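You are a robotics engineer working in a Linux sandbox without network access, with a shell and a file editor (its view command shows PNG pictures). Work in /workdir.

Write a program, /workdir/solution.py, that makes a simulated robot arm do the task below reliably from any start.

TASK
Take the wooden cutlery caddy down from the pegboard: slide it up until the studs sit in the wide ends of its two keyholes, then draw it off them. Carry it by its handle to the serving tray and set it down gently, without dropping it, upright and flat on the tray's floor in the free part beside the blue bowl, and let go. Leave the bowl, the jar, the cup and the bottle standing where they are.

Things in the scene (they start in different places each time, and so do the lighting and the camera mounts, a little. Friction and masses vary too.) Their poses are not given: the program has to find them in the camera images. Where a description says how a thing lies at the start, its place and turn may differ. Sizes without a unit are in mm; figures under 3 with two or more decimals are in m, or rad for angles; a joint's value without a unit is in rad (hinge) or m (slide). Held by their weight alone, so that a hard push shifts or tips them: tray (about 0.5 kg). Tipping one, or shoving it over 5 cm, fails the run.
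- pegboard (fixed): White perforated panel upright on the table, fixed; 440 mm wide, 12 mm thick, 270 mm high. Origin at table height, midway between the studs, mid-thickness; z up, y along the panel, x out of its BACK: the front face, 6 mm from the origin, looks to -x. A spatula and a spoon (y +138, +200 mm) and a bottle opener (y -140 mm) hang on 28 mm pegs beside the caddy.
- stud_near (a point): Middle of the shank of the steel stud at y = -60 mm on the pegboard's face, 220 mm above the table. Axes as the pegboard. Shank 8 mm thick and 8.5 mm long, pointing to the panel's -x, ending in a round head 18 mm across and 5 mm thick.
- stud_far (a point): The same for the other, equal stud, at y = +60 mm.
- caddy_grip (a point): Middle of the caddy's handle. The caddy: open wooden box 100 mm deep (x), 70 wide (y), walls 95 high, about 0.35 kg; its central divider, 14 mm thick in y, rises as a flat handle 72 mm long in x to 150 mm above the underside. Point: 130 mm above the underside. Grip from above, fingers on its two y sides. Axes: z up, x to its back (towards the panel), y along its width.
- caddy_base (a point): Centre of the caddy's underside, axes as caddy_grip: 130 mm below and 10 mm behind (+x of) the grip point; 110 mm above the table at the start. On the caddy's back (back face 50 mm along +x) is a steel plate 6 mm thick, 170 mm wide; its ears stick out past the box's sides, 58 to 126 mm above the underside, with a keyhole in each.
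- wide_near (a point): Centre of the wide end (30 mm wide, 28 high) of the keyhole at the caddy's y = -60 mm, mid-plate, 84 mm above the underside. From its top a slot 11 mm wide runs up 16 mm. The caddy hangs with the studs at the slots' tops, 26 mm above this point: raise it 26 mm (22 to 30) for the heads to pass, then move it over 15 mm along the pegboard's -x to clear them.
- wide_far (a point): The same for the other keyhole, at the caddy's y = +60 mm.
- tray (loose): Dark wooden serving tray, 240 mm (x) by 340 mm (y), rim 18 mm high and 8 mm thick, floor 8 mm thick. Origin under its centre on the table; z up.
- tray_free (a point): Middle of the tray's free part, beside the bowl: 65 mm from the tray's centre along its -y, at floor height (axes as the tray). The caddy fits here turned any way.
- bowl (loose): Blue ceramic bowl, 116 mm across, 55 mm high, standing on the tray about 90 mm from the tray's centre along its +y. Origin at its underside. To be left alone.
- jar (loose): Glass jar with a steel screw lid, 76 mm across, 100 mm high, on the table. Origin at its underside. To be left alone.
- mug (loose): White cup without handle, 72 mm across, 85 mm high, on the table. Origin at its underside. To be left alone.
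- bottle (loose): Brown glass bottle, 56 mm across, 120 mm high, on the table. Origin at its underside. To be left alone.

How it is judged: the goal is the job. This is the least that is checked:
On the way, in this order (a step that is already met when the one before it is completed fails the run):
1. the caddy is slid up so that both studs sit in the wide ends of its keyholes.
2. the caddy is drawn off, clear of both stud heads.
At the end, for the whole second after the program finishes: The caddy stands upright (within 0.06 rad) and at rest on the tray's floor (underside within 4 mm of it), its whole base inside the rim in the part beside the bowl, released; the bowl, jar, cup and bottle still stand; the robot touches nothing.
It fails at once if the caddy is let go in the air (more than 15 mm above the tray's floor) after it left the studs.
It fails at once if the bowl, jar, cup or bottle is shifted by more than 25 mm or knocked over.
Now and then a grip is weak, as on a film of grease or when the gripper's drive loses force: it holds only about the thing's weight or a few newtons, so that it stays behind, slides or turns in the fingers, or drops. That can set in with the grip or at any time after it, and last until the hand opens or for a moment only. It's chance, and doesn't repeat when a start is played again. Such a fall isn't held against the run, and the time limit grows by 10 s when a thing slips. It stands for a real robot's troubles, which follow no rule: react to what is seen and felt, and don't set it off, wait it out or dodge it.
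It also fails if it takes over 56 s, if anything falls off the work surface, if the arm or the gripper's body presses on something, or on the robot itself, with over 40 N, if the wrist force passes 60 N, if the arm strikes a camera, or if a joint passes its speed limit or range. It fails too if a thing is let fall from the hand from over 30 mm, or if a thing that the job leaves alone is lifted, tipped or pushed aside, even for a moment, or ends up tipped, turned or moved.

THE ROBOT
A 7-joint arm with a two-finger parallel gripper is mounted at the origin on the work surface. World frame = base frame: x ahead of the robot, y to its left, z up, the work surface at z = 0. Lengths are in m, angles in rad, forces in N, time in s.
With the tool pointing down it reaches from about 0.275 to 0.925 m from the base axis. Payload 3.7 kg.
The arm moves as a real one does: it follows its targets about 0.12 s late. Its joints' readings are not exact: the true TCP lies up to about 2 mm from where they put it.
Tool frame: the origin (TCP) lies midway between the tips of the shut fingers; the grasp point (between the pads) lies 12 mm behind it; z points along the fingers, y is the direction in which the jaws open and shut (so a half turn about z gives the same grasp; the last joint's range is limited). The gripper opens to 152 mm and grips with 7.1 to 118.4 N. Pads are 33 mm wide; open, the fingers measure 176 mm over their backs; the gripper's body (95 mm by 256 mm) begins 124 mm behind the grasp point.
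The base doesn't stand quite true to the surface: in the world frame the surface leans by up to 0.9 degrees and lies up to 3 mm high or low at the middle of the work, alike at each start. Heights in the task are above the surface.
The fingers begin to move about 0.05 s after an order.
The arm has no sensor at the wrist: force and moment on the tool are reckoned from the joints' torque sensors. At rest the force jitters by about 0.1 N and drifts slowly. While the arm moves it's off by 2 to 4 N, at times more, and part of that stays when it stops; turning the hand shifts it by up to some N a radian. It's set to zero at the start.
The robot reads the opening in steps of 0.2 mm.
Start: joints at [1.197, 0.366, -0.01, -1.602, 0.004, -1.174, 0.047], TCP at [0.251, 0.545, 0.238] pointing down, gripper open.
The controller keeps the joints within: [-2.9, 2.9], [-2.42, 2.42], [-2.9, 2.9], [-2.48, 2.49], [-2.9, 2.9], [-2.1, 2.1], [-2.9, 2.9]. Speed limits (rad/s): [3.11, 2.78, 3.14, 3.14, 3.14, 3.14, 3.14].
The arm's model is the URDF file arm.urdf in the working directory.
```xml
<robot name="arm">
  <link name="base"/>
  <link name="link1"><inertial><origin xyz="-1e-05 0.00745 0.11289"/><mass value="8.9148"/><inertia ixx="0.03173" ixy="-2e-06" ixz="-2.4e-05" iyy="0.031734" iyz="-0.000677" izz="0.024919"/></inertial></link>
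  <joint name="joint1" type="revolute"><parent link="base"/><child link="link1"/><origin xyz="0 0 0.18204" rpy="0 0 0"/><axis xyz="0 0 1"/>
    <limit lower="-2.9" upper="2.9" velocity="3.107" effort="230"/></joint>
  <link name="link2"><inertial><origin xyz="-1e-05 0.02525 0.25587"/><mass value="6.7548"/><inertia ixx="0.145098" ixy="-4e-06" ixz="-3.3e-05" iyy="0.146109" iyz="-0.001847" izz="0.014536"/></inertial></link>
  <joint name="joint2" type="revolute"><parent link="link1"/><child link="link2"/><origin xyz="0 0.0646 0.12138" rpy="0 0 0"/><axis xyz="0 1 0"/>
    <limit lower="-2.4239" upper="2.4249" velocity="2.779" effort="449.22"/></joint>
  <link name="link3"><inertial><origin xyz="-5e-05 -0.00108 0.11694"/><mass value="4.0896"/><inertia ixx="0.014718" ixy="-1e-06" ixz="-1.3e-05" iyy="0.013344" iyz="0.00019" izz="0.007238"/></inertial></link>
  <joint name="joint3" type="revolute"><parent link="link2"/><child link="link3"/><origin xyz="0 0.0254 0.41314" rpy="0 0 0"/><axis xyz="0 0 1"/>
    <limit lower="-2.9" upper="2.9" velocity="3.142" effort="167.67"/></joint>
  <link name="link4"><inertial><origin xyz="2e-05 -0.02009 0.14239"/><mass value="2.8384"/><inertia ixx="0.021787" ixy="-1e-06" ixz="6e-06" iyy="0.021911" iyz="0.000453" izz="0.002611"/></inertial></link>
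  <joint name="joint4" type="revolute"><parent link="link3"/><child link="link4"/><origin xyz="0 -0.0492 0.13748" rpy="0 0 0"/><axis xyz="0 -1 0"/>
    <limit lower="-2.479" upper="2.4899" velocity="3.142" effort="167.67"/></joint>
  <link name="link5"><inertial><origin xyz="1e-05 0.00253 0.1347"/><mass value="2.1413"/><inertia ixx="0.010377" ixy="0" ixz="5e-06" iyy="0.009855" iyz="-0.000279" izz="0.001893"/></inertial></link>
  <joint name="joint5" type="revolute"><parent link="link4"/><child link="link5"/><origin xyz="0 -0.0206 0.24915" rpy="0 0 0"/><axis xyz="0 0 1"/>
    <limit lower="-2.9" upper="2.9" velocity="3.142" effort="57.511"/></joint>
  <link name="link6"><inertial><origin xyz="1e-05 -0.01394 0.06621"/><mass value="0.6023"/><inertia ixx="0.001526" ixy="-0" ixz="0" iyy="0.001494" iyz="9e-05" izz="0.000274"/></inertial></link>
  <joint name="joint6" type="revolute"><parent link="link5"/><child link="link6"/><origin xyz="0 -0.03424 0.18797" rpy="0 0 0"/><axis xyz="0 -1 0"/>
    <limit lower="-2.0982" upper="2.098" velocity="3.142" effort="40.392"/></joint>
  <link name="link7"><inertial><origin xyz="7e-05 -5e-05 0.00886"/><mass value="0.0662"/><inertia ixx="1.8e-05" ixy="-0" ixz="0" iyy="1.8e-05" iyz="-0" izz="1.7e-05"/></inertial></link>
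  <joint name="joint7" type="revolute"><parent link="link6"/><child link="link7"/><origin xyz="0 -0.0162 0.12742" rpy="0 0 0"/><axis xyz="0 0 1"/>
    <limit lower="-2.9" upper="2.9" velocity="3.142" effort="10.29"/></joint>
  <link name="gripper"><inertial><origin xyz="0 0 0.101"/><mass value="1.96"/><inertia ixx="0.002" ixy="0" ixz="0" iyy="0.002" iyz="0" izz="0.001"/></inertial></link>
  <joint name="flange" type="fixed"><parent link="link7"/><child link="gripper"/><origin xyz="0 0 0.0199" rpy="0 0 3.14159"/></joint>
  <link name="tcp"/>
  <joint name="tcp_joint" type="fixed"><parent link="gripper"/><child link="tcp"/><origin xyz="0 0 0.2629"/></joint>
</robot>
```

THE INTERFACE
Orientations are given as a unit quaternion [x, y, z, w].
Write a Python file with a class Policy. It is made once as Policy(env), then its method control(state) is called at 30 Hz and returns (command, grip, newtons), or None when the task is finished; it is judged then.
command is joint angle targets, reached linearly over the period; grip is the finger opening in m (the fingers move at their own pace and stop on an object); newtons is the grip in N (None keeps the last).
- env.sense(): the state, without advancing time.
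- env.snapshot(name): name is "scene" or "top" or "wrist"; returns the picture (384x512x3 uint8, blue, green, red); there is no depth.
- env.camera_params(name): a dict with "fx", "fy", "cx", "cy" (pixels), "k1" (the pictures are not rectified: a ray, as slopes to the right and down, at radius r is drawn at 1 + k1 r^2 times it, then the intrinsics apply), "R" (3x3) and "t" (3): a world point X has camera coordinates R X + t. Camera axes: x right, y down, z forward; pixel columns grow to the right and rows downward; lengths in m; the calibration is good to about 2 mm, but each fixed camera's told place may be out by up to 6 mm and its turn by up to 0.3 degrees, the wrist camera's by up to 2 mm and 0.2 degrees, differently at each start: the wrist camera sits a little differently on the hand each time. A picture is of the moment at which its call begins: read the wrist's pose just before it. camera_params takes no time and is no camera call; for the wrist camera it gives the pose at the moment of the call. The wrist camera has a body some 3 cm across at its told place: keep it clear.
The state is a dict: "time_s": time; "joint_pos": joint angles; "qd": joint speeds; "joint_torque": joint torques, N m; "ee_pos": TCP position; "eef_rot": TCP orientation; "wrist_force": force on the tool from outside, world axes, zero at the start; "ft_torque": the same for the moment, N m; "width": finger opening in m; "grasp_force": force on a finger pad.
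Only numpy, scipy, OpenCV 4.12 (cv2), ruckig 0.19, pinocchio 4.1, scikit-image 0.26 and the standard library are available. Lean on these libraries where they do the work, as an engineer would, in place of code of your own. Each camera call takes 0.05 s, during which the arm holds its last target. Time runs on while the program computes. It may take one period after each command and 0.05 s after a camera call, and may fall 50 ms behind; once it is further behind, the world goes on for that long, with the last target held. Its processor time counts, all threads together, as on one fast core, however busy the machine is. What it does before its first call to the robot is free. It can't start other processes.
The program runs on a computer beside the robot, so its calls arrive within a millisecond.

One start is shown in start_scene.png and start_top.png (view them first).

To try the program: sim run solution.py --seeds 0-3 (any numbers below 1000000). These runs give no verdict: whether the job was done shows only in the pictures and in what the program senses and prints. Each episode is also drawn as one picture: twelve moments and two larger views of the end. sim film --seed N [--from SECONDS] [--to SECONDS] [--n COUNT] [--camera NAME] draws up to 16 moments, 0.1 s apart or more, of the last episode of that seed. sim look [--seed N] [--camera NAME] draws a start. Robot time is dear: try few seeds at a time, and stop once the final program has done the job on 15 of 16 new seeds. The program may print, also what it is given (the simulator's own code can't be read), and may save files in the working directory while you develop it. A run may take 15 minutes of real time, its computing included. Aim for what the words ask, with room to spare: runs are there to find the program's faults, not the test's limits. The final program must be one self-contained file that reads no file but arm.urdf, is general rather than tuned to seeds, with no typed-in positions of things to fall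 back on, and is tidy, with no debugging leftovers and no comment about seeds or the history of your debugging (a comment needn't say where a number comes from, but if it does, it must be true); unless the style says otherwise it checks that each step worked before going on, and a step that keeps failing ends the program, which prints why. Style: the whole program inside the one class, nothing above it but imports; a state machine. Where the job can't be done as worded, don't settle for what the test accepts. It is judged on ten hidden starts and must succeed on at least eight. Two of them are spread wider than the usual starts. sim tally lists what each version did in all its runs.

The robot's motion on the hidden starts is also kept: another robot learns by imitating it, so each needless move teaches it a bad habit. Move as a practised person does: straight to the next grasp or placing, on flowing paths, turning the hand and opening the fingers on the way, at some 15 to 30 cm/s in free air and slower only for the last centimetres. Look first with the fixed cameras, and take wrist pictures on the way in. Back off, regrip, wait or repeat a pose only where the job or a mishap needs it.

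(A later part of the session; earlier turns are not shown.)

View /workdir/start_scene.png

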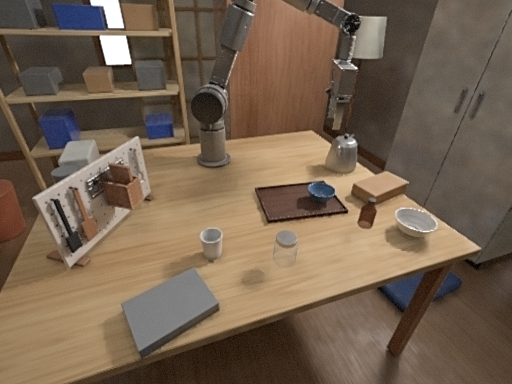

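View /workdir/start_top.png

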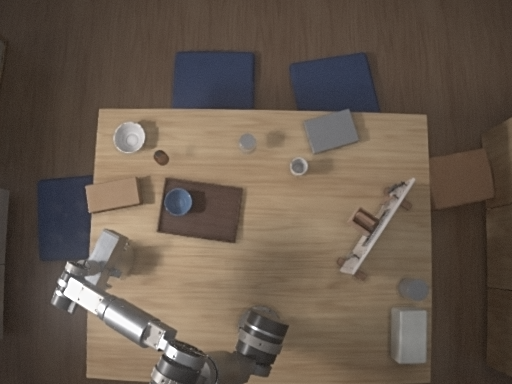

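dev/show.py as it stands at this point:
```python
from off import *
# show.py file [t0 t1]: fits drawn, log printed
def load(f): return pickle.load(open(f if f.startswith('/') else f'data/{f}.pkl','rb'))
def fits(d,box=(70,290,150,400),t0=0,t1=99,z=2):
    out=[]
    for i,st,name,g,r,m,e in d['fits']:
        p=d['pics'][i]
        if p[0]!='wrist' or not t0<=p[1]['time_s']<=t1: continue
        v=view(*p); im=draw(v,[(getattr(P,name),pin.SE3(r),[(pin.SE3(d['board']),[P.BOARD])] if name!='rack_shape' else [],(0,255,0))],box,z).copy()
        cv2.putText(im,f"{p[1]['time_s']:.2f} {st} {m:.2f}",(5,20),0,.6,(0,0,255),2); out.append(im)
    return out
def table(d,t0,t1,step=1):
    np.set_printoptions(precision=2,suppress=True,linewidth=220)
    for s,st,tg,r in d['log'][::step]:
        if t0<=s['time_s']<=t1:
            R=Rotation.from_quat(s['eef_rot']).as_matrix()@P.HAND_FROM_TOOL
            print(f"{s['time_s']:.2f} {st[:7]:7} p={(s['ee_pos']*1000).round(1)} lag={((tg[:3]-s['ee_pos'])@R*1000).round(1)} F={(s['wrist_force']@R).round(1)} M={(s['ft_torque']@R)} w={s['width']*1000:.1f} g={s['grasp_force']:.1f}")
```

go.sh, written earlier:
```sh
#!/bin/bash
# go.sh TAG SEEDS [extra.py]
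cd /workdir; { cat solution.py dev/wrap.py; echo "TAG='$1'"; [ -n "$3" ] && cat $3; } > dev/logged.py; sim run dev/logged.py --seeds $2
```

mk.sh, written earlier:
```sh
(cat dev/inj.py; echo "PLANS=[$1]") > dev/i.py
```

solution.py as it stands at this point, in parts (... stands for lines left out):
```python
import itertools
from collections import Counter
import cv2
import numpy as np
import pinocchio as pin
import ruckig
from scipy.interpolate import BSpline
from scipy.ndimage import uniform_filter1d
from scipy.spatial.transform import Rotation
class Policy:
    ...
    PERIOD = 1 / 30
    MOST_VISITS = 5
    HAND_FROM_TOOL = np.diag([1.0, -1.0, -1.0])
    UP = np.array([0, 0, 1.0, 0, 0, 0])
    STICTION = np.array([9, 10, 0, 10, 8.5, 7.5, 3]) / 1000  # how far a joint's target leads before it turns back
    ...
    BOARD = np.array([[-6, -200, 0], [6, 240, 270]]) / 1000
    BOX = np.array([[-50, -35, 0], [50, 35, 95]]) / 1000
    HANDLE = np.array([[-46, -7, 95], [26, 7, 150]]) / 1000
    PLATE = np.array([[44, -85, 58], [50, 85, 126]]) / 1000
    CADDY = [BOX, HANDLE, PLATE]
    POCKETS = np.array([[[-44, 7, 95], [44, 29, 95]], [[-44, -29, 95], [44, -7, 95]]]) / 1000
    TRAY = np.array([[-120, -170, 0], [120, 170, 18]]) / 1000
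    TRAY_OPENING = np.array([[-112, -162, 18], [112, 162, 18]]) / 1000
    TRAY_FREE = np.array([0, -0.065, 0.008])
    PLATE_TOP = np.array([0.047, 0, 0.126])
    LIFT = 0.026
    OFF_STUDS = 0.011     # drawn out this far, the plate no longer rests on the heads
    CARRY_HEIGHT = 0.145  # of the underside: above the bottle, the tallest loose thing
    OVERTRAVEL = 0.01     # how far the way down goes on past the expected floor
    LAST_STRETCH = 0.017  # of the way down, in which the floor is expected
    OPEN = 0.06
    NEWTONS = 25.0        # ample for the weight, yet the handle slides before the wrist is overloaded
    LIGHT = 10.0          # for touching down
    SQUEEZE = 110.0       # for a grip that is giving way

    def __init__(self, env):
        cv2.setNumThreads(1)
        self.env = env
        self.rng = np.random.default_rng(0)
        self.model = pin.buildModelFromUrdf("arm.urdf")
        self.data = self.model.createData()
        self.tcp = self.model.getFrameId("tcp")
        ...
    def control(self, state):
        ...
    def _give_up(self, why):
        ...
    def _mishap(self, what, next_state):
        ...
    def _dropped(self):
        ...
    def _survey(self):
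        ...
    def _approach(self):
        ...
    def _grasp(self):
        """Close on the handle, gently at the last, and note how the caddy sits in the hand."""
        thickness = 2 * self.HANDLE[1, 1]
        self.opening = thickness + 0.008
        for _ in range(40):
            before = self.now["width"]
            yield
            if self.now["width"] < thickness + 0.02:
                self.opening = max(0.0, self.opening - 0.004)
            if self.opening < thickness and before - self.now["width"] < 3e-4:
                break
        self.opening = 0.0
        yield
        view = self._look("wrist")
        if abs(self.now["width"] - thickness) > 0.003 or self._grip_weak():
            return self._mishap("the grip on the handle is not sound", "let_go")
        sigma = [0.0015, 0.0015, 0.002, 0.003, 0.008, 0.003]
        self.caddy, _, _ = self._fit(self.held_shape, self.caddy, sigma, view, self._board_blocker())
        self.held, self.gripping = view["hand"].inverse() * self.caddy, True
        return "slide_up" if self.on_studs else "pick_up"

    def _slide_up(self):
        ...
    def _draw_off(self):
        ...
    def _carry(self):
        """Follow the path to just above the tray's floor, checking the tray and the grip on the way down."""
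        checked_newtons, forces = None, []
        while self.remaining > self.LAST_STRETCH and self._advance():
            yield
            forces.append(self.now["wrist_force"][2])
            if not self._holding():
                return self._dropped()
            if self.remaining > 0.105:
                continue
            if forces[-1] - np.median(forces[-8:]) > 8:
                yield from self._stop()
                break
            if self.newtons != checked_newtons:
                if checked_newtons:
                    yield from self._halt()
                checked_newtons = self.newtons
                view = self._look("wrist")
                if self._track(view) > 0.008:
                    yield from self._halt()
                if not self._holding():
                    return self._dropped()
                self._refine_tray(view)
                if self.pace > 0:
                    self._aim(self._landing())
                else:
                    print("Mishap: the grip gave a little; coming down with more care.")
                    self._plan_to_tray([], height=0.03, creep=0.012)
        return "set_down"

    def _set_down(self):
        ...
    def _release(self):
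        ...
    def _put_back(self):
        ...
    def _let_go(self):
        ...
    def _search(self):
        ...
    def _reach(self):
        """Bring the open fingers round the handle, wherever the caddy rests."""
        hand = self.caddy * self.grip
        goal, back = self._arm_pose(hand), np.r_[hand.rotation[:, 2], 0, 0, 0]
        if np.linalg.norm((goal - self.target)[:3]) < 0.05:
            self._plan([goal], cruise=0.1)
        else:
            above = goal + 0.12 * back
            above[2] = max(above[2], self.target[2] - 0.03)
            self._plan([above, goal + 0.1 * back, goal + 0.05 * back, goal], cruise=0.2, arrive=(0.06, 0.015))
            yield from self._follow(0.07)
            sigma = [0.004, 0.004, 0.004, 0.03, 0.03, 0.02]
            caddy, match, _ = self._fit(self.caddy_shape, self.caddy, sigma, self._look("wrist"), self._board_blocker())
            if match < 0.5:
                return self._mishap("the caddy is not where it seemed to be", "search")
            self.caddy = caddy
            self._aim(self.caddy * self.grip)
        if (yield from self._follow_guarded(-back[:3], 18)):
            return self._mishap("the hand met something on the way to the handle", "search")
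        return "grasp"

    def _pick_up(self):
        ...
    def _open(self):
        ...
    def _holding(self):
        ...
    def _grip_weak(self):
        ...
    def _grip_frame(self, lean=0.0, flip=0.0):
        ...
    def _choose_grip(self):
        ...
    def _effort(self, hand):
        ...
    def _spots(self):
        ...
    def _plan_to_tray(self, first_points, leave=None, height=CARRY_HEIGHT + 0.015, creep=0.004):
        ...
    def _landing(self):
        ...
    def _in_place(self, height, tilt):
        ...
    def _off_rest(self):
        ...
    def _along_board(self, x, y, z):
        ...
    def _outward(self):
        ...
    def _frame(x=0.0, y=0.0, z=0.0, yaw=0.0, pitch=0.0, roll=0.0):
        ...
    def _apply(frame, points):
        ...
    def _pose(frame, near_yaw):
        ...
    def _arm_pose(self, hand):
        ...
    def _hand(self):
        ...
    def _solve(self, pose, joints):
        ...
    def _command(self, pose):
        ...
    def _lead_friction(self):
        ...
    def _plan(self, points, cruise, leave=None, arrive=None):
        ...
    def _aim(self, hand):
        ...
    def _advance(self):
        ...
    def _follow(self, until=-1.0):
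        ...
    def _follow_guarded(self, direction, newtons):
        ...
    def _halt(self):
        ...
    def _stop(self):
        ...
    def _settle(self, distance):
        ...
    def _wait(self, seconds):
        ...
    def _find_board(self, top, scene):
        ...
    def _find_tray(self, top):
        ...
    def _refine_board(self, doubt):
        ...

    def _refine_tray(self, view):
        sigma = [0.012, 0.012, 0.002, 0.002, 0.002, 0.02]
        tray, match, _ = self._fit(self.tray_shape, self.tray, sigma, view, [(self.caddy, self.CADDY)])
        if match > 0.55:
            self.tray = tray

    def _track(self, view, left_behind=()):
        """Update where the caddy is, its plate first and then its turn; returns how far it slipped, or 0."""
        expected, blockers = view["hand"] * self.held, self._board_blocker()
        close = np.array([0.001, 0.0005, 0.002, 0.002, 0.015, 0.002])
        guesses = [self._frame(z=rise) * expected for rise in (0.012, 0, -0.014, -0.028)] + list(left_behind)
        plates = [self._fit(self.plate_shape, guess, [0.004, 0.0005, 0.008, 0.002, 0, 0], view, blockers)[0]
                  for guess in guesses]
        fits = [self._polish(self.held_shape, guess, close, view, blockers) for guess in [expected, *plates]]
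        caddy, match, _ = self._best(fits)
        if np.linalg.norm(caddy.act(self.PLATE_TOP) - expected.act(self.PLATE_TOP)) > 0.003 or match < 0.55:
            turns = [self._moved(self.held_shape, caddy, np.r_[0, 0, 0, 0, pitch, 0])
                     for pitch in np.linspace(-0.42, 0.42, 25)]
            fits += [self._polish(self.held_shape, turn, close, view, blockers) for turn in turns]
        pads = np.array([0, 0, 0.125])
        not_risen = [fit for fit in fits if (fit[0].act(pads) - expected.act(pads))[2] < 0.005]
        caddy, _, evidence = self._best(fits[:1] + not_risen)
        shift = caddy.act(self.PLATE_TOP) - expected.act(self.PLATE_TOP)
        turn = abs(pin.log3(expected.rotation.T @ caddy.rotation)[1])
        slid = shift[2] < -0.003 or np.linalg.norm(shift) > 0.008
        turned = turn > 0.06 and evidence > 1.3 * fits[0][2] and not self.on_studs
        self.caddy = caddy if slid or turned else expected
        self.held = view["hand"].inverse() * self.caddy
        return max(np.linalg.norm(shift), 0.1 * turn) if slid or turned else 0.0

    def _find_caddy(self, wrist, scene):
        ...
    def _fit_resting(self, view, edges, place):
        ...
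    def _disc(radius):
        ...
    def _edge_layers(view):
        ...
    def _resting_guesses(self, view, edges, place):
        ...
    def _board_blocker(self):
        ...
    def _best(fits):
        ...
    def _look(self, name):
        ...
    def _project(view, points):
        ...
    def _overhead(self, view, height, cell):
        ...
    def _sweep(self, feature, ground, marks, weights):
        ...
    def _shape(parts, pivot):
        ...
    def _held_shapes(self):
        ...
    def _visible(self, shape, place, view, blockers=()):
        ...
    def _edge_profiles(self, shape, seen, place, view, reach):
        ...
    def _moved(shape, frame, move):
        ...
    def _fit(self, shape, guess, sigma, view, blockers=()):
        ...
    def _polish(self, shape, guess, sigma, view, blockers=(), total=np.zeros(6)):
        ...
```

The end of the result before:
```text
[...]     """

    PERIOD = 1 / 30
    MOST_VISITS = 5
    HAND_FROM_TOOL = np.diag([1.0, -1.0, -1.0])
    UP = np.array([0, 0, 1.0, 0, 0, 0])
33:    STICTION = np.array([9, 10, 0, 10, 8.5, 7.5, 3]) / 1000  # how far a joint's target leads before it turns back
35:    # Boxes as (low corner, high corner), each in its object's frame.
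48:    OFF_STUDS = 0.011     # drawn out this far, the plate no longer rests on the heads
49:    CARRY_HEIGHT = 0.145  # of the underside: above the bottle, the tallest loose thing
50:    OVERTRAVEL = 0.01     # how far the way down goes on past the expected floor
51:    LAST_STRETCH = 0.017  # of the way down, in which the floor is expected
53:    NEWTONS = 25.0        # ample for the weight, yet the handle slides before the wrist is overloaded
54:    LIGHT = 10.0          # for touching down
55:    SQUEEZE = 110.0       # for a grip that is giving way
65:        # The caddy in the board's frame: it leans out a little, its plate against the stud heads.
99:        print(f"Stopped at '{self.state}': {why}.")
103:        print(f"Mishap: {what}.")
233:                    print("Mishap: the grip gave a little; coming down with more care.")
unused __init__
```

```bash
cd /workdir && sh dev/mk.sh "dict(state='slide_up',delay=(0,0),dur=.7,w=.0148)"; dev/go.sh n 113 dev/i.py | grep -v "tray_shape\|drawn\|printed"
cat > dev/t12.py <<'E'
from show import *
import glob
for f in sorted(glob.glob('data/[b-z]_*.pkl')):
    d=load('/workdir/'+f); P.board=pin.SE3(d['board']); seen=set()
    for i,st,name,g,r,*_ in d['fits']:
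        if st=='let_go' and i not in seen:
            seen.add(i); v=view(*d['pics'][i]); h=P.board*P.hanging; print(f,i,'guess',vec(h.inverse()*pin.SE3(g)),'hand',vec((h*P.grip).inverse()*v['hand']))
            for k in range(5):
                c,m,e=P._best([P._fit(P.caddy_shape,x,[0.003, 0.003, 0.004, 0.01, 0.03, 0.01],v,P._board_blocker()) for x in (pin.SE3(g),h)])
                print('    free',vec((h*P.grip).inverse()*c*P.grip),round(m,2),round(e))
            for sh in (P.caddy_shape,P.held_shape):
                c,m,e=P._fit(sh,h,[.0015,.0015,.002,.003,.008,.003],v,P._board_blocker()); print('    tight',vec((h*P.grip).inverse()*c*P.grip),round(m,2),round(e))
E
OMP_NUM_THREADS=1 python3 dev/t12.py
```

```text
seed 113: ran (14.17 s, 0.27 s of it while the program computed)
  peaks (forces smoothed over 0.04 s; joint_speed as a share of its limit): {'wrist_N': 8.13, 'joint_speed': 0.25}
    PLAN {'state': 'slide_up', 'delay': 0.0, 'dur': 0.7, 'w': 0.0148}
    0.00 -> approach w=152.4 F=[0. 0. 0.]
       3.70 ['rack_shape'] [ 329.7 -358.6   -8.  -131.7    0.    -0.2] inhand [ 151.3    5.6 -227.5   -7.     0.9   -0.4] m=0.81 e=908
       4.05 ['rack_shape'] [ 331.3 -357.6   -9.  -131.7    0.3    0. ] inhand [  82.2   -0.4 -214.9   -0.     1.3   -0.3] m=0.82 e=864
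    4.77 -> grasp w=59.9 F=[-2.3 -2.3  1.9]
       5.23 ['held_shape'] [ 368.2 -316.8  100.6 -131.8   -0.9    0. ] inhand [-0.1  0.1  0.7 -0.1  0.1 -0.1] m=0.75 e=227
    5.23 -> slide_up w=13.9 F=[-3.  -1.6  7.6]
       5.35 slide_up GRIP 0.0 of 25.0 w=14.1
       5.98 track slip=24.6 inhand [  1.4 -28.6  -5.8] off=[-0.2 -0.5  2. ] tray=
    Mishap: the caddy stuck or the grip gave way on the way up.
    5.98 -> let_go w=14.7 F=[-3.4 -2.6 -1.2]
       6.37 ['caddy_shape'] [ 362.1 -322.4   98.7 -131.8   -4.7    0.4] inhand [  0.6  -0.8 -28.1   0.   -3.8   0.3] m=0.84 e=343
       6.37 ['caddy_shape'] [ 367.5 -317.1  100.6 -131.8   -1.4    0.5] inhand [ -0.3  -0.4 -25.8  -0.   -0.4   0.4] m=0.86 e=364
    6.37 -> reach w=58.3 F=[-3.5 -2.9 -1.3]
    6.98 -> grasp w=59.9 F=[-3.9 -2.5  1. ]
       7.45 ['held_shape'] [ 367.5 -317.7  100.8 -131.9   -1.4    0.5] inhand [ 0.7  0.  -0.1 -0.1 -0.  -0.1] m=0.83 e=267
    7.45 -> slide_up w=13.9 F=[-2.3 -2.1  4.2]
       8.20 track slip=0.0 inhand [ 0.7 -0.1 -0. ] off=[-0.4 -0.8 27.1] tray=
    8.20 -> draw_off w=13.9 F=[-1.5 -0.5 -4.7]
       8.78 track slip=0.0 inhand [ 0.7 -0.1 -0. ] off=[16.  -0.3 28.8] tray=
    8.78 -> carry w=13.9 F=[-4.2 -4.1 -3.9]
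       10.53 track slip=0.0 inhand [ 0.7 -0.1 -0. ] off= tray=
    11.05 -> set_down w=13.9 F=[-1.9 -3.4 -3.4]
       11.08 set_down GRIP 10.0 of 10.0 w=13.9
       11.75 track slip=0.0 inhand [ 0.7 -0.1 -0. ] off= tray=[0.2 0.6 0.3]
    11.75 -> release w=13.9 F=[-3.4 -2.3  5.7]
       12.67 ['caddy_shape'] [483.5  67.3   1.9 -86.8   0.8   0.1] inhand [ -0.3   0.6 -55.9   0.1   0.7   0.1] m=0.72 e=418
    12.67 -> done w=59.9 F=[-1.3 -3.4  1. ]
    force change {'approach': 6, 'grasp': 5, 'slide_up': 14, 'let_go': 1, 'reach': 5, 'draw_off': 6, 'carry': 5, 'set_down': 5, 'release': 5}
    /workdir/data/n_480_128.pkl
1 run
data/b_420_251.pkl 6 guess [-0.9 -1.9  1.7 -0.1  0.3 -0.3] hand [ 0.7 -1.2 26.  -0.  -0.1 -0.2]
    free [-0.3 -1.1 -0.7 -0.1  0.4  0.1] 0.77 325
    free [ 0.1 -1.2 -1.3 -0.  -0.8  0.1] 0.76 304
    free [ 0.1 -1.1 -0.6 -0.1 -0.5  0.1] 0.78 305
    free [-0.1 -1.  -0.  -0.1  0.3  0.2] 0.8 331
    free [-0.1 -1.   0.2 -0.1  0.3  0.1] 0.8 331
    tight [-0.1 -1.1 -0.  -0.   0.1  0.1] 0.78 326
    tight [-0.1 -1.  -0.2 -0.   0.2  0.1] 0.8 351
data/b_494_109.pkl 6 guess [ 0.9 -0.1  3.  -0.  -0.2 -0.1] hand [ 1.  -0.1 26.6  0.  -0.   0. ]
    free [ 0.4 -0.2  0.7 -0.1 -0.5  0.2] 0.87 334
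    free [ 0.2 -0.2  0.1 -0.1 -0.4  0.3] 0.87 318
    free [ 0.2 -0.1  1.  -0.1  0.1  0.2] 0.85 334
    free [ 0.2 -0.2  1.  -0.1  0.1  0.3] 0.85 334
    free [ 0.2 -0.2  0.1 -0.1 -0.3  0.3] 0.86 315
    tight [ 0.1 -0.2  0.1 -0.  -0.1  0.1] 0.84 306
    tight [ 0.2 -0.1  0.6 -0.  -0.1  0. ] 0.87 359
data/c_418_82.pkl 16 guess [-270.1 -332.   -92.   148.9   -7.1    8.2] hand [-248.8 -325.9  -94.6  148.9   -7.     8.2]
    free [-256.4 -321.   -95.4  148.5   -4.7    8.6] 0.44 152
    free [-257.3 -319.2  -92.2  148.7   -3.4    8.2] 0.41 108
    free [-256.5 -319.1  -92.   149.    -3.7    8.3] 0.39 92
    free [-257.7 -319.7  -93.8  148.6   -3.4    8.4] 0.4 98
    free [-255.7 -320.4  -93.7  148.7   -4.7    8.2] 0.45 144
    tight [0. 0. 0. 0. 0. 0.] 0.0 0
    tight [0. 0. 0. 0. 0. 0.] 0.0 0
data/c_418_82.pkl 22 guess [-270.7 -402.4  -98.5 -121.2   -4.3    0.5] hand [-267.  -395.  -100.    58.8    4.3   -0.5]
    free [-262.3 -387.9 -102.7 -121.1   -0.8    0.8] 0.3 14
    free [-262.2 -387.9 -102.9 -121.1   -0.8    0.8] 0.31 20
    free [-262.4 -387.8 -102.7 -121.1   -1.     1.1] 0.35 32
    free [-262.4 -387.6 -102.2 -121.1   -0.9    0.9] 0.29 12
    free [-270.2 -398.7  -96.8 -121.2   -4.8    0.6] 0.31 11
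    tight [0. 0. 0. 0. 0. 0.] 0.0 0
    tight [0. 0. 0. 0. 0. 0.] 0.0 0
data/c_418_82.pkl 28 guess [-274.6 -410.   -96.2 -121.7   -4.3   -1.4] hand [-267.1 -405.7  -97.5   58.3    4.3    1.3]
    free [-270.4 -408.3  -92.2 -121.5   -5.5   -1.4] 0.38 33
    free [-270.4 -408.3  -92.  -121.4   -5.2   -1.4] 0.46 48
    free [-270.3 -408.1  -91.8 -121.4   -5.1   -1.4] 0.43 45
    free [-270.3 -408.2  -92.  -121.4   -5.2   -1.4] 0.46 49
    free [-270.4 -408.4  -92.2 -121.5   -5.5   -1.4] 0.44 43
    tight [0. 0. 0. 0. 0. 0.] 0.0 0
    tight [0. 0. 0. 0. 0. 0.] 0.0 0
data/e_416_81.pkl 7 guess [ 42.6  -0.8  -6.    0.1 -18.3  -0.1] hand [-0.3 -0.6 29.4  0.2 -0.2  0.1]
    free [ 0.2 -0.9  0.  -0.  -0.   0.1] 0.9 361
    free [ 0.2 -0.9  0.  -0.1 -0.   0.1] 0.91 369
    free [ 0.2 -0.8  0.3 -0.  -0.1  0.1] 0.88 348
    free [ 0.2 -0.8  0.1 -0.  -0.   0.1] 0.9 354
    free [ 0.2 -0.8  0.2 -0.  -0.1  0.1] 0.9 354
    tight [ 0.2 -0.8  0.  -0.  -0.   0. ] 0.89 349
    tight [ 0.2 -0.9 -0.1 -0.  -0.   0. ] 0.88 384
data/e_427_196.pkl 7 guess [ 1.1 -0.7  2.2 -0.  -0.3 -0. ] hand [-0.5 -1.1 29.3  0.2 -0.2  0.1]
    free [ 0.1 -0.7 -0.5 -0.2  0.4  0.3] 0.88 351
    free [ 0.1 -0.7 -0.4 -0.2  0.4  0.3] 0.88 356
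    free [ 0.1 -0.7 -0.4 -0.2  0.4  0.3] 0.88 352
    free [ 0.1 -0.7 -0.2 -0.2  0.3  0.3] 0.88 360
    free [ 0.1 -0.7 -0.4 -0.2  0.4  0.3] 0.88 360
    tight [ 0.2 -0.7 -0.1 -0.1  0.1  0.1] 0.87 321
    tight [ 0.1 -0.7 -0.4 -0.1  0.2  0.1] 0.87 372
data/n_480_128.pkl 6 guess [13.1 -0.5 -2.1 -0.1 -5.8 -0. ] hand [ 0.4 -0.4 27.  -0.   0.   0.1]
    free [ 2.  -0.9  0.5 -0.  -5.6  0.3] 0.8 367
    free [ 2.  -0.9  0.5 -0.1 -5.6  0.3] 0.8 368
    free [ 0.1 -0.8  1.  -0.1 -0.3  0.5] 0.86 363
    free [ 0.1 -0.8  1.1 -0.1 -0.5  0.5] 0.85 347
    free [ 0.1 -0.8  1.  -0.1 -0.3  0.5] 0.86 363
    tight [-0.2 -0.9  0.1 -0.  -0.1  0.1] 0.83 351
    tight [-0.  -0.7  1.   0.  -0.   0.1] 0.84 366
```

```bash
cd /workdir && cp solution.py dev/v3.py && python3 - <<'E'
s=open('solution.py').read()
def rep(a,b):
    global s
    assert s.count(a)==1,(a,s.count(a)); s=s.replace(a,b)
rep('''        view = self._look("wrist")
        guesses = [self.caddy] + [self.board * self.hanging] * self.on_studs
        sigma = [0.003, 0.003, 0.004, 0.01, 0.03, 0.01]
        self.caddy, match, _ = self._best([self._fit(self.caddy_shape, guess, sigma, view, self._board_blocker())
                                           for guess in guesses])
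        return "reach" if match > 0.55 else "search"
''','''        return "reach" if self._refine_caddy([0.003, 0.003, 0.004, 0.01, 0.03, 0.01]) > 0.55 else "search"
''')
rep('''            sigma = [0.004, 0.004, 0.004, 0.03, 0.03, 0.02]
            caddy, match, _ = self._fit(self.caddy_shape, self.caddy, sigma, self._look("wrist"), self._board_blocker())
            if match < 0.5:
                return self._mishap("the caddy is not where it seemed to be", "search")
            self.caddy = caddy
''','''            if self._refine_caddy([0.004, 0.004, 0.004, 0.03, 0.03, 0.02]) < 0.5:
                return self._mishap("the caddy is not where it seemed to be", "search")
''')
rep('''    def _track(self, view''','''    def _refine_caddy(self, sigma):
        """Place the resting caddy anew from a wrist picture; returns the match. Its tilt is hard to tell from
        above, so on the studs it is taken to hang as usual unless another fit is clearly better."""
        view, blockers = self._look("wrist"), self._board_blocker()
        fit = self._fit(self.caddy_shape, self.caddy, sigma, view, blockers)
        if self.on_studs:
            hanging = self._fit(self.caddy_shape, self.board * self.hanging, self.SLIGHT_DOUBT, view, blockers)
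            fit = hanging if hanging[2] > 0.85 * fit[2] else fit
        self.caddy, match, _ = fit
        return match

    def _track(self, view''')
rep('''        sigma = [0.0015, 0.0015, 0.002, 0.003, 0.008, 0.003]
        self.caddy, _, _ = self._fit(self.held_shape, self.caddy, sigma, view, self._board_blocker())
''','''        self.caddy, _, _ = self._fit(self.held_shape, self.caddy, self.SLIGHT_DOUBT, view, self._board_blocker())
''')
rep('''  # for a grip that is giving way
''','''  # for a grip that is giving way
    SLIGHT_DOUBT = [0.0015, 0.0015, 0.002, 0.003, 0.008, 0.003]  # shifts along and turns about x, y, z
''')
open('solution.py','w').write(s)
E
cat > dev/t13.py <<'E'
from show import *
import glob
S=[0.003, 0.003, 0.004, 0.01, 0.03, 0.01]
ratios=[]
for f in sorted(glob.glob('data/[b-z]_*.pkl')):
    if 'c_418' in f: continue
    d=load('/workdir/'+f); P.board=pin.SE3(d['board']); seen=set(); h=P.board*P.hanging; P.on_studs=True
    for i,st,name,g,r,*_ in d['fits']:
        if i in seen: continue
        if st=='let_go':
            seen.add(i); out=[]
            for k in range(20):
                view(*d['pics'][i]); P.caddy=pin.SE3(g); m=P._refine_caddy(S); out.append(np.r_[np.abs(vec((h*P.grip).inverse()*P.caddy*P.grip)),-m*100])
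            print(f,'worst',np.max(out,0))
        if st=='slide_up':
            seen.add(i); v=view(*d['pics'][i]); c=v['hand']*P.grip.inverse()
            a=P._fit(P.caddy_shape,c,S,v,P._board_blocker()); b=P._fit(P.caddy_shape,h,P.SLIGHT_DOUBT,v,P._board_blocker())
            ratios.append((round(b[2]/a[2],2),round(b[1],2),f[5:-4]))
print(sorted((float(a),float(b),c) for a,b,c in ratios))
E
OMP_NUM_THREADS=1 python3 dev/t13.py; awk 'length>120{print FNR": "length}' solution.py
```

```text
data/b_420_251.pkl worst [  0.1   1.1   0.6   0.2   0.3   0.1 -73.7]
data/b_494_109.pkl worst [  0.1   0.2   0.5   0.    0.1   0.1 -83.7]
data/e_416_81.pkl worst [  0.5   0.8   0.4   0.1   0.    0.  -88. ]
data/e_427_196.pkl worst [  0.2   0.7   0.2   0.1   0.2   0.1 -85.4]
data/n_480_128.pkl worst [  0.2   0.9   0.6   0.1   0.1   0.1 -82.1]
[(0.14, 0.43, 'c_558_244'), (0.19, 0.47, 'e_427_196'), (0.22, 0.45, 'd_513_49'), (0.24, 0.49, 'c_558_49'), (0.28, 0.58, 'b_494_109'), (0.34, 0.63, 'e_585_195'), (0.35, 0.57, 'f_513_170'), (0.36, 0.52, 'c_484_35'), (0.39, 0.46, 'f_548_-2'), (0.43, 0.6, 'e_416_81'), (0.46, 0.42, 'g_590_165'), (0.49, 0.5, 'd_434_192'), (0.49, 0.65, 'f_470_55'), (0.5, 0.54, 'e_537_-1'), (0.5, 0.57, 'e_416_81'), (0.53, 0.58, 'd_538_281'), (0.55, 0.48, 'd_449_226'), (0.56, 0.58, 'b_460_230'), (0.56, 0.59, 'd_528_45'), (0.56, 0.64, 'm_432_112'), (0.57, 0.48, 'b_448_206'), (0.57, 0.71, 'e_461_145'), (0.58, 0.58, 'h_384_292'), (0.58, 0.67, 'f_585_195'), (0.59, 0.68, 'd_422_111'), (0.6, 0.45, 'b_420_251'), (0.6, 0.58, 'g_504_89'), (0.63, 0.59, 'm_480_128'), (0.63, 0.61, 'd_557_203'), (0.63, 0.61, 'n_480_128'), (0.63, 0.66, 'f_443_80'), (0.65, 0.62, 'f_436_21'), (0.66, 0.67, 'e_443_80'), (0.67, 0.64, 'k_503_92'), (0.68, 0.72, 'f_388_255'), (0.7, 0.69, 'e_427_196'), (0.73, 0.62, 'k_384_292'), (0.81, 0.66, 'f_536_211'), (0.83, 0.7, 'd_547_260'), (1.25, 0.75, 'b_420_251'), (1.4, 0.84, 'n_480_128'), (1.61, 0.9, 'b_494_109')]
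```

```bash
cd /workdir && sh dev/mk.sh "dict(state='slide_up',delay=(0,0),dur=.7,w=.0148)"; dev/go.sh p 113 dev/i.py | grep "seed\|peaks\|track\|Mishap\|Stopped\|->\|Error" | grep -v drawn
sh dev/mk.sh "dict(state='carry',delay=(.5,.6),dur=.25,w=.0155)"; dev/go.sh p 33 dev/i.py | grep "seed\|peaks\|track\|Mishap\|Stopped\|->\|Error" | grep -v drawn
```

```text
seed 113: ran (14.38 s, 0.28 s of it while the program computed)
  peaks (forces smoothed over 0.04 s; joint_speed as a share of its limit): {'wrist_N': 17.18, 'joint_speed': 0.25}
    0.00 -> approach w=152.4 F=[0. 0. 0.]
    4.78 -> grasp w=59.9 F=[-2.4 -2.7  1.7]
    5.25 -> slide_up w=13.9 F=[-3.  -1.5  7.6]
       6.00 track slip=25.5 inhand [ -2.1 -16.1  10.1] off=[-0.1 -0.3  1.5] tray=
    Mishap: the caddy stuck or the grip gave way on the way up.
    6.00 -> let_go w=14.7 F=[-3.3 -2.7 -1.2]
    6.38 -> reach w=58.3 F=[-3.3 -2.9 -1.2]
    7.00 -> grasp w=59.9 F=[-4.3 -3.   0.8]
    7.47 -> slide_up w=13.9 F=[-4.  -4.5  1.9]
       8.35 track slip=0.0 inhand [ 1.   0.5 -0.1] off=[-0.2 -1.7 25.4] tray=
    8.35 -> draw_off w=13.9 F=[-2.5 -0.9 -5.4]
       8.97 track slip=0.0 inhand [ 1.   0.5 -0.1] off=[17.7 -0.4 28. ] tray=
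    8.97 -> carry w=13.9 F=[-4.6 -3.5 -4.2]
       10.68 track slip=0.0 inhand [ 1.   0.5 -0.1] off= tray=
    11.20 -> set_down w=13.9 F=[-2.1 -3.5 -4.1]
       11.97 track slip=0.0 inhand [ 1.   0.5 -0.1] off= tray=[ 0.1  0.8 -0.2]
    11.97 -> release w=13.9 F=[-5.7 -2.  18.3]
    12.88 -> done w=59.9 F=[-1.5 -2.5  0.5]
seed 33: ran (18.81 s, 1.14 s of it while the program computed)
  peaks (forces smoothed over 0.04 s; joint_speed as a share of its limit): {'wrist_N': 6.69, 'joint_speed': 0.21}
    0.00 -> approach w=152.4 F=[0. 0. 0.]
    5.23 -> grasp w=59.9 F=[-0.  -2.2 -0.1]
    5.70 -> slide_up w=13.9 F=[-1.2 -0.7  4.7]
       6.45 track slip=0.0 inhand [-0.6 -0.  -0.1] off=[ 0.7  0.2 26. ] tray=
    6.45 -> draw_off w=13.9 F=[ 0.8 -2.1 -5.3]
       7.03 track slip=0.0 inhand [-0.6 -0.  -0.1] off=[17.2 -0.2 26.9] tray=
    7.03 -> carry w=13.9 F=[-0.9 -3.5 -4.7]
    Mishap: the caddy slid out of the fingers.
    8.02 -> search w=5.5 F=[ 1.3 -2.   0.2]
    9.28 -> reach w=59.9 F=[-0.1 -1.7 -0.5]
    12.34 -> grasp w=59.9 F=[ 0.3 -1.4  0.4]
    12.81 -> pick_up w=13.9 F=[ 0.9 -0.1  4. ]
       13.39 track slip=0.0 inhand [0.8 1.2 0.2] off= tray=
    13.39 -> carry w=13.9 F=[ 1.1 -1.8 -6.5]
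       15.18 track slip=5.0 inhand [-1.7 -2.4  1.1] off= tray=
    15.72 -> set_down w=13.9 F=[ 0.5 -1.6 -3.2]
       16.39 track slip=0.0 inhand [-1.7 -2.4  1.1] off= tray=[ 0.  -0.1  0.1]
    16.39 -> release w=13.9 F=[-0.8 -2.4  5.8]
    17.31 -> done w=59.9 F=[ 0.  -1.3 -1.2]
```

```bash
cd /workdir && sim run solution.py --seeds 200-207
```

```text
seed 200: ran (12.41 s, 0.28 s of it while the program computed)
  peaks (forces smoothed over 0.04 s; joint_speed as a share of its limit): {'wrist_N': 6.39, 'joint_speed': 0.21}
seed 201: ran (12.12 s, 0.29 s of it while the program computed)
  peaks (forces smoothed over 0.04 s; joint_speed as a share of its limit): {'wrist_N': 12.99, 'joint_speed': 0.2}
seed 202: ran (12.6 s, 0.27 s of it while the program computed)
  peaks (forces smoothed over 0.04 s; joint_speed as a share of its limit): {'wrist_N': 5.99, 'joint_speed': 0.19}
seed 203: ran (12.58 s, 0.28 s of it while the program computed)
  peaks (forces smoothed over 0.04 s; joint_speed as a share of its limit): {'wrist_N': 6.15, 'joint_speed': 0.22}
seed 204: ran (11.76 s, 0.29 s of it while the program computed)
  peaks (forces smoothed over 0.04 s; joint_speed as a share of its limit): {'wrist_N': 6.46, 'joint_speed': 0.22}
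seed 205: ran (15.06 s, 0.28 s of it while the program computed)
  peaks (forces smoothed over 0.04 s; joint_speed as a share of its limit): {'wrist_N': 9.5, 'joint_speed': 0.22}
  printed:
    Mishap: the caddy stuck or the grip gave way on the way up.
seed 206: ran (12.77 s, 0.28 s of it while the program computed)
  peaks (forces smoothed over 0.04 s; joint_speed as a share of its limit): {'wrist_N': 6.25, 'joint_speed': 0.21}
seed 207: ran (12.12 s, 0.28 s of it while the program computed)
  peaks (forces smoothed over 0.04 s; joint_speed as a share of its limit): {'wrist_N': 5.99, 'joint_speed': 0.19}
seed 200 drawn, picture: /workdir/pics/film_87_200.png
seed 201 drawn, picture: /workdir/pics/film_87_201.png
seed 202 drawn, picture: /workdir/pics/film_87_202.png
seed 203 drawn, picture: /workdir/pics/film_87_203.png
seed 204 drawn, picture: /workdir/pics/film_87_204.png
seed 205 drawn, picture: /workdir/pics/film_87_205.png
seed 206 drawn, picture: /workdir/pics/film_87_206.png
seed 207 drawn, picture: /workdir/pics/film_87_207.png
8 run
```

```bash
cd /workdir && sim run solution.py --seeds 208-215 | grep -v drawn; sim tally | tail -3; python3 - <<'E'
import cv2,glob,numpy as np
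ims=[]
for s in range(200,216):
    im=cv2.imread(glob.glob(f'pics/film_*_{s}.png')[0]); a=im[745:1005,170:470]; b=cv2.resize(im[450:675,900:1200][60:190,20:290],(300,145),interpolation=cv2.INTER_CUBIC)
    t=np.vstack([a,b]).copy(); cv2.putText(t,str(s),(5,22),0,.7,(0,0,255),2); ims.append(t)
cv2.imwrite('pics/ends.png',np.vstack([np.hstack(ims[i:i+4]) for i in range(0,16,4)]))
E
```

View /workdir/pics/ends.png

```text
seed 208: ran (12.19 s, 0.29 s of it while the program computed)
  peaks (forces smoothed over 0.04 s; joint_speed as a share of its limit): {'wrist_N': 6.93, 'joint_speed': 0.22}
seed 209: ran (11.92 s, 0.28 s of it while the program computed)
  peaks (forces smoothed over 0.04 s; joint_speed as a share of its limit): {'wrist_N': 6.65, 'joint_speed': 0.25}
seed 210: ran (12.11 s, 0.28 s of it while the program computed)
  peaks (forces smoothed over 0.04 s; joint_speed as a share of its limit): {'wrist_N': 9.4, 'joint_speed': 0.19}
seed 211: ran (12.32 s, 0.29 s of it while the program computed)
  peaks (forces smoothed over 0.04 s; joint_speed as a share of its limit): {'wrist_N': 6.37, 'joint_speed': 0.21}
seed 212: ran (12.99 s, 0.26 s of it while the program computed)
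  peaks (forces smoothed over 0.04 s; joint_speed as a share of its limit): {'wrist_N': 18.39, 'joint_speed': 0.17}
seed 213: ran (12.58 s, 0.28 s of it while the program computed)
  peaks (forces smoothed over 0.04 s; joint_speed as a share of its limit): {'wrist_N': 6.02, 'joint_speed': 0.21}
seed 214: ran (12.02 s, 0.28 s of it while the program computed)
  peaks (forces smoothed over 0.04 s; joint_speed as a share of its limit): {'wrist_N': 19.9, 'joint_speed': 0.21}
seed 215: ran (12.34 s, 0.28 s of it while the program computed)
  peaks (forces smoothed over 0.04 s; joint_speed as a share of its limit): {'wrist_N': 14.64, 'joint_speed': 0.18}
8 run
version 18, dev/logged.py: 1 runs, on seeds 113; peak wrist force 17 N, highest fall 0 mm, largest shift of a thing to be left alone 0 mm
version 19, dev/logged.py: 1 runs, on seeds 33; peak wrist force 7 N, highest fall 96 mm, largest shift of a thing to be left alone 4 mm
version 20, solution.py as it stands: 16 runs, on seeds 200-215; peak wrist force 20 N, highest fall 0 mm, largest shift of a thing to be left alone 0 mm
```

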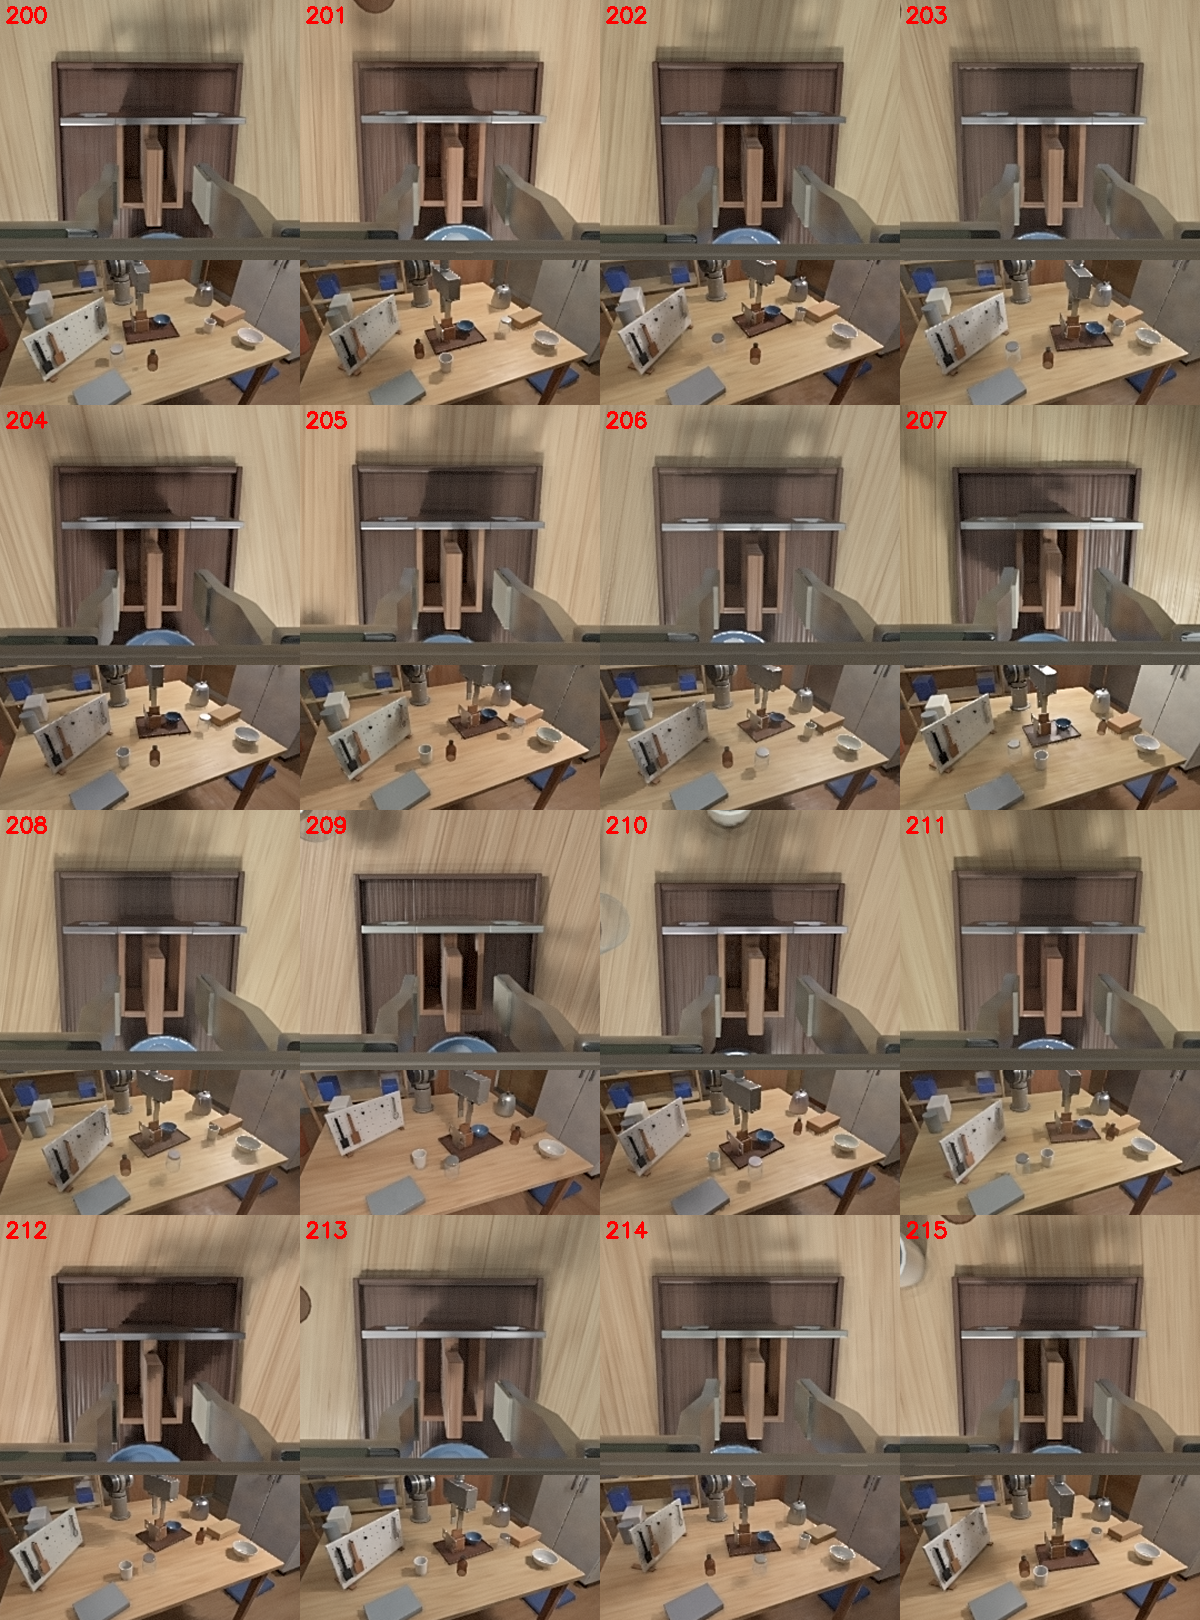

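```bash
cd /workdir && sim film --seed 33 --from 7.5 --to 14.5 --n 16 --camera wrist
```

```text
picture: /workdir/pics/part_4_33.png
```

View /workdir/pics/part_4_33.png

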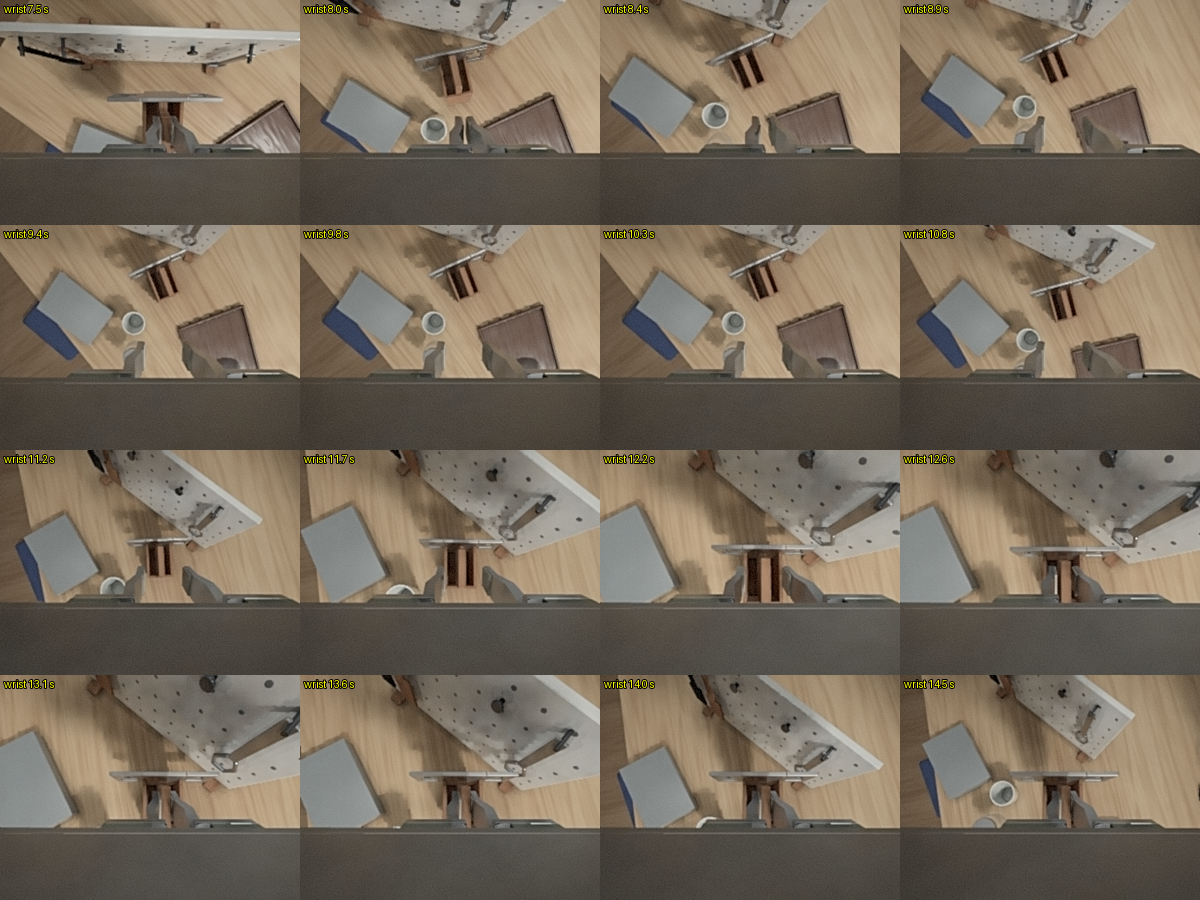

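```bash
cd /workdir && f=$(ls -t data/p_* | head -1); OMP_NUM_THREADS=1 python3 -c "
import sys; sys.path.insert(0,'dev')
from show import *
d=load('/workdir/$f'); rows=[]
for n,b in (('top',(90,300,120,420)),('scene',(140,350,60,460))):
    ps=[p[3].astype(np.float32) for p in d['pics'] if p[0]==n]
    r=[ps[0],ps[-1],np.clip(128+2*(ps[-1]-ps[0]),0,255)]
    if n=='scene': r[1]=np.clip(128+2*(ps[1]-ps[0]),0,255)
    rows.append(np.hstack([cv2.resize(x[b[0]:b[1],b[2]:b[3]],(600,420 if n=='top' else 315),interpolation=cv2.INTER_CUBIC) for x in r]))
cv2.imwrite('pics/d.png',np.clip(np.vstack(rows),0,255).astype(np.uint8))"
```

View /workdir/pics/d.png

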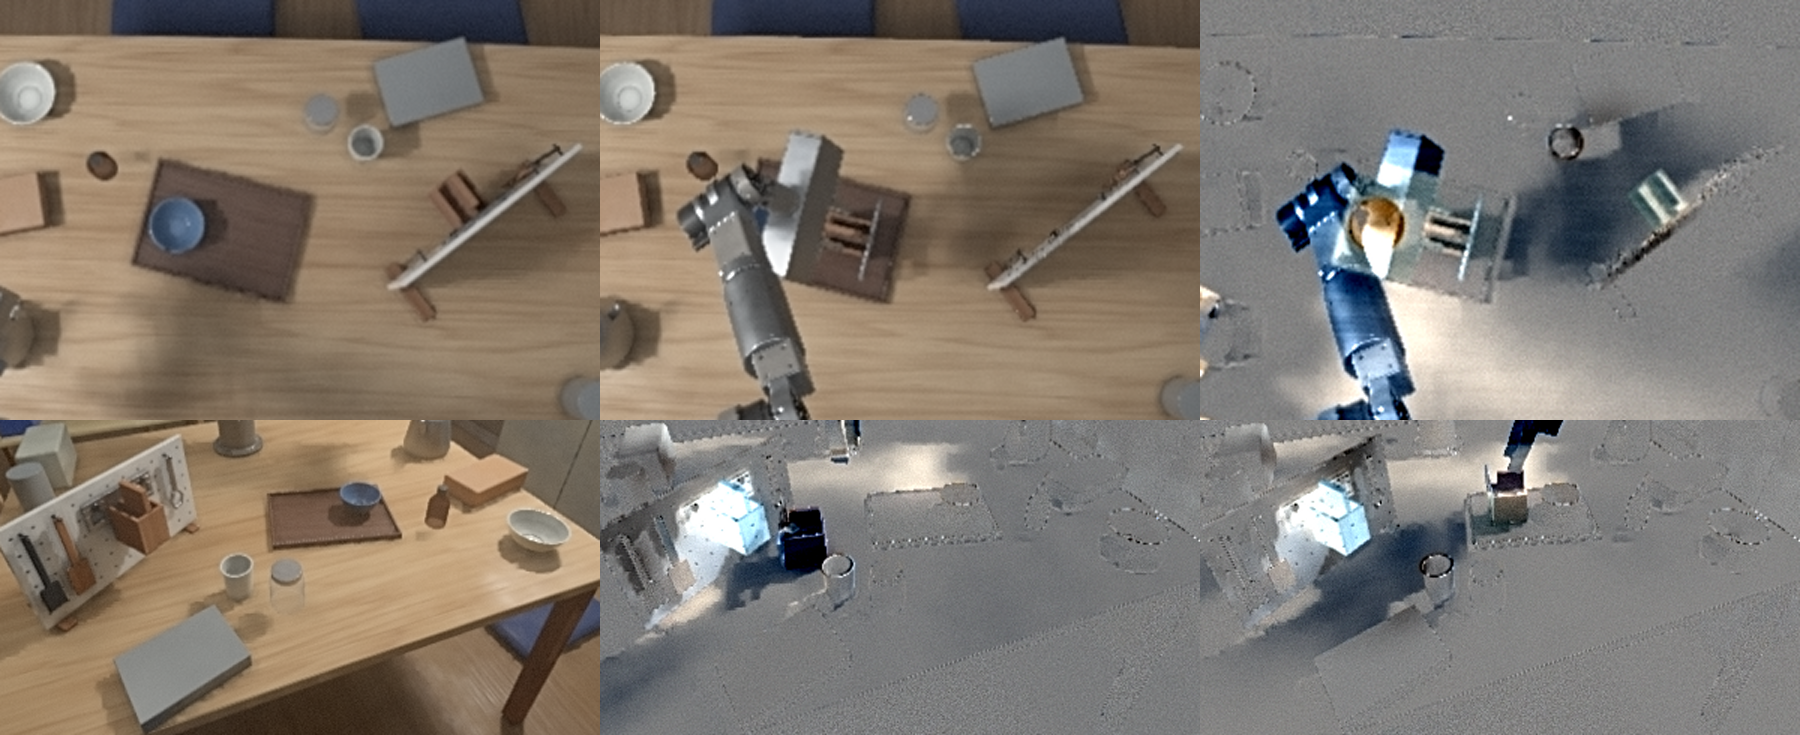

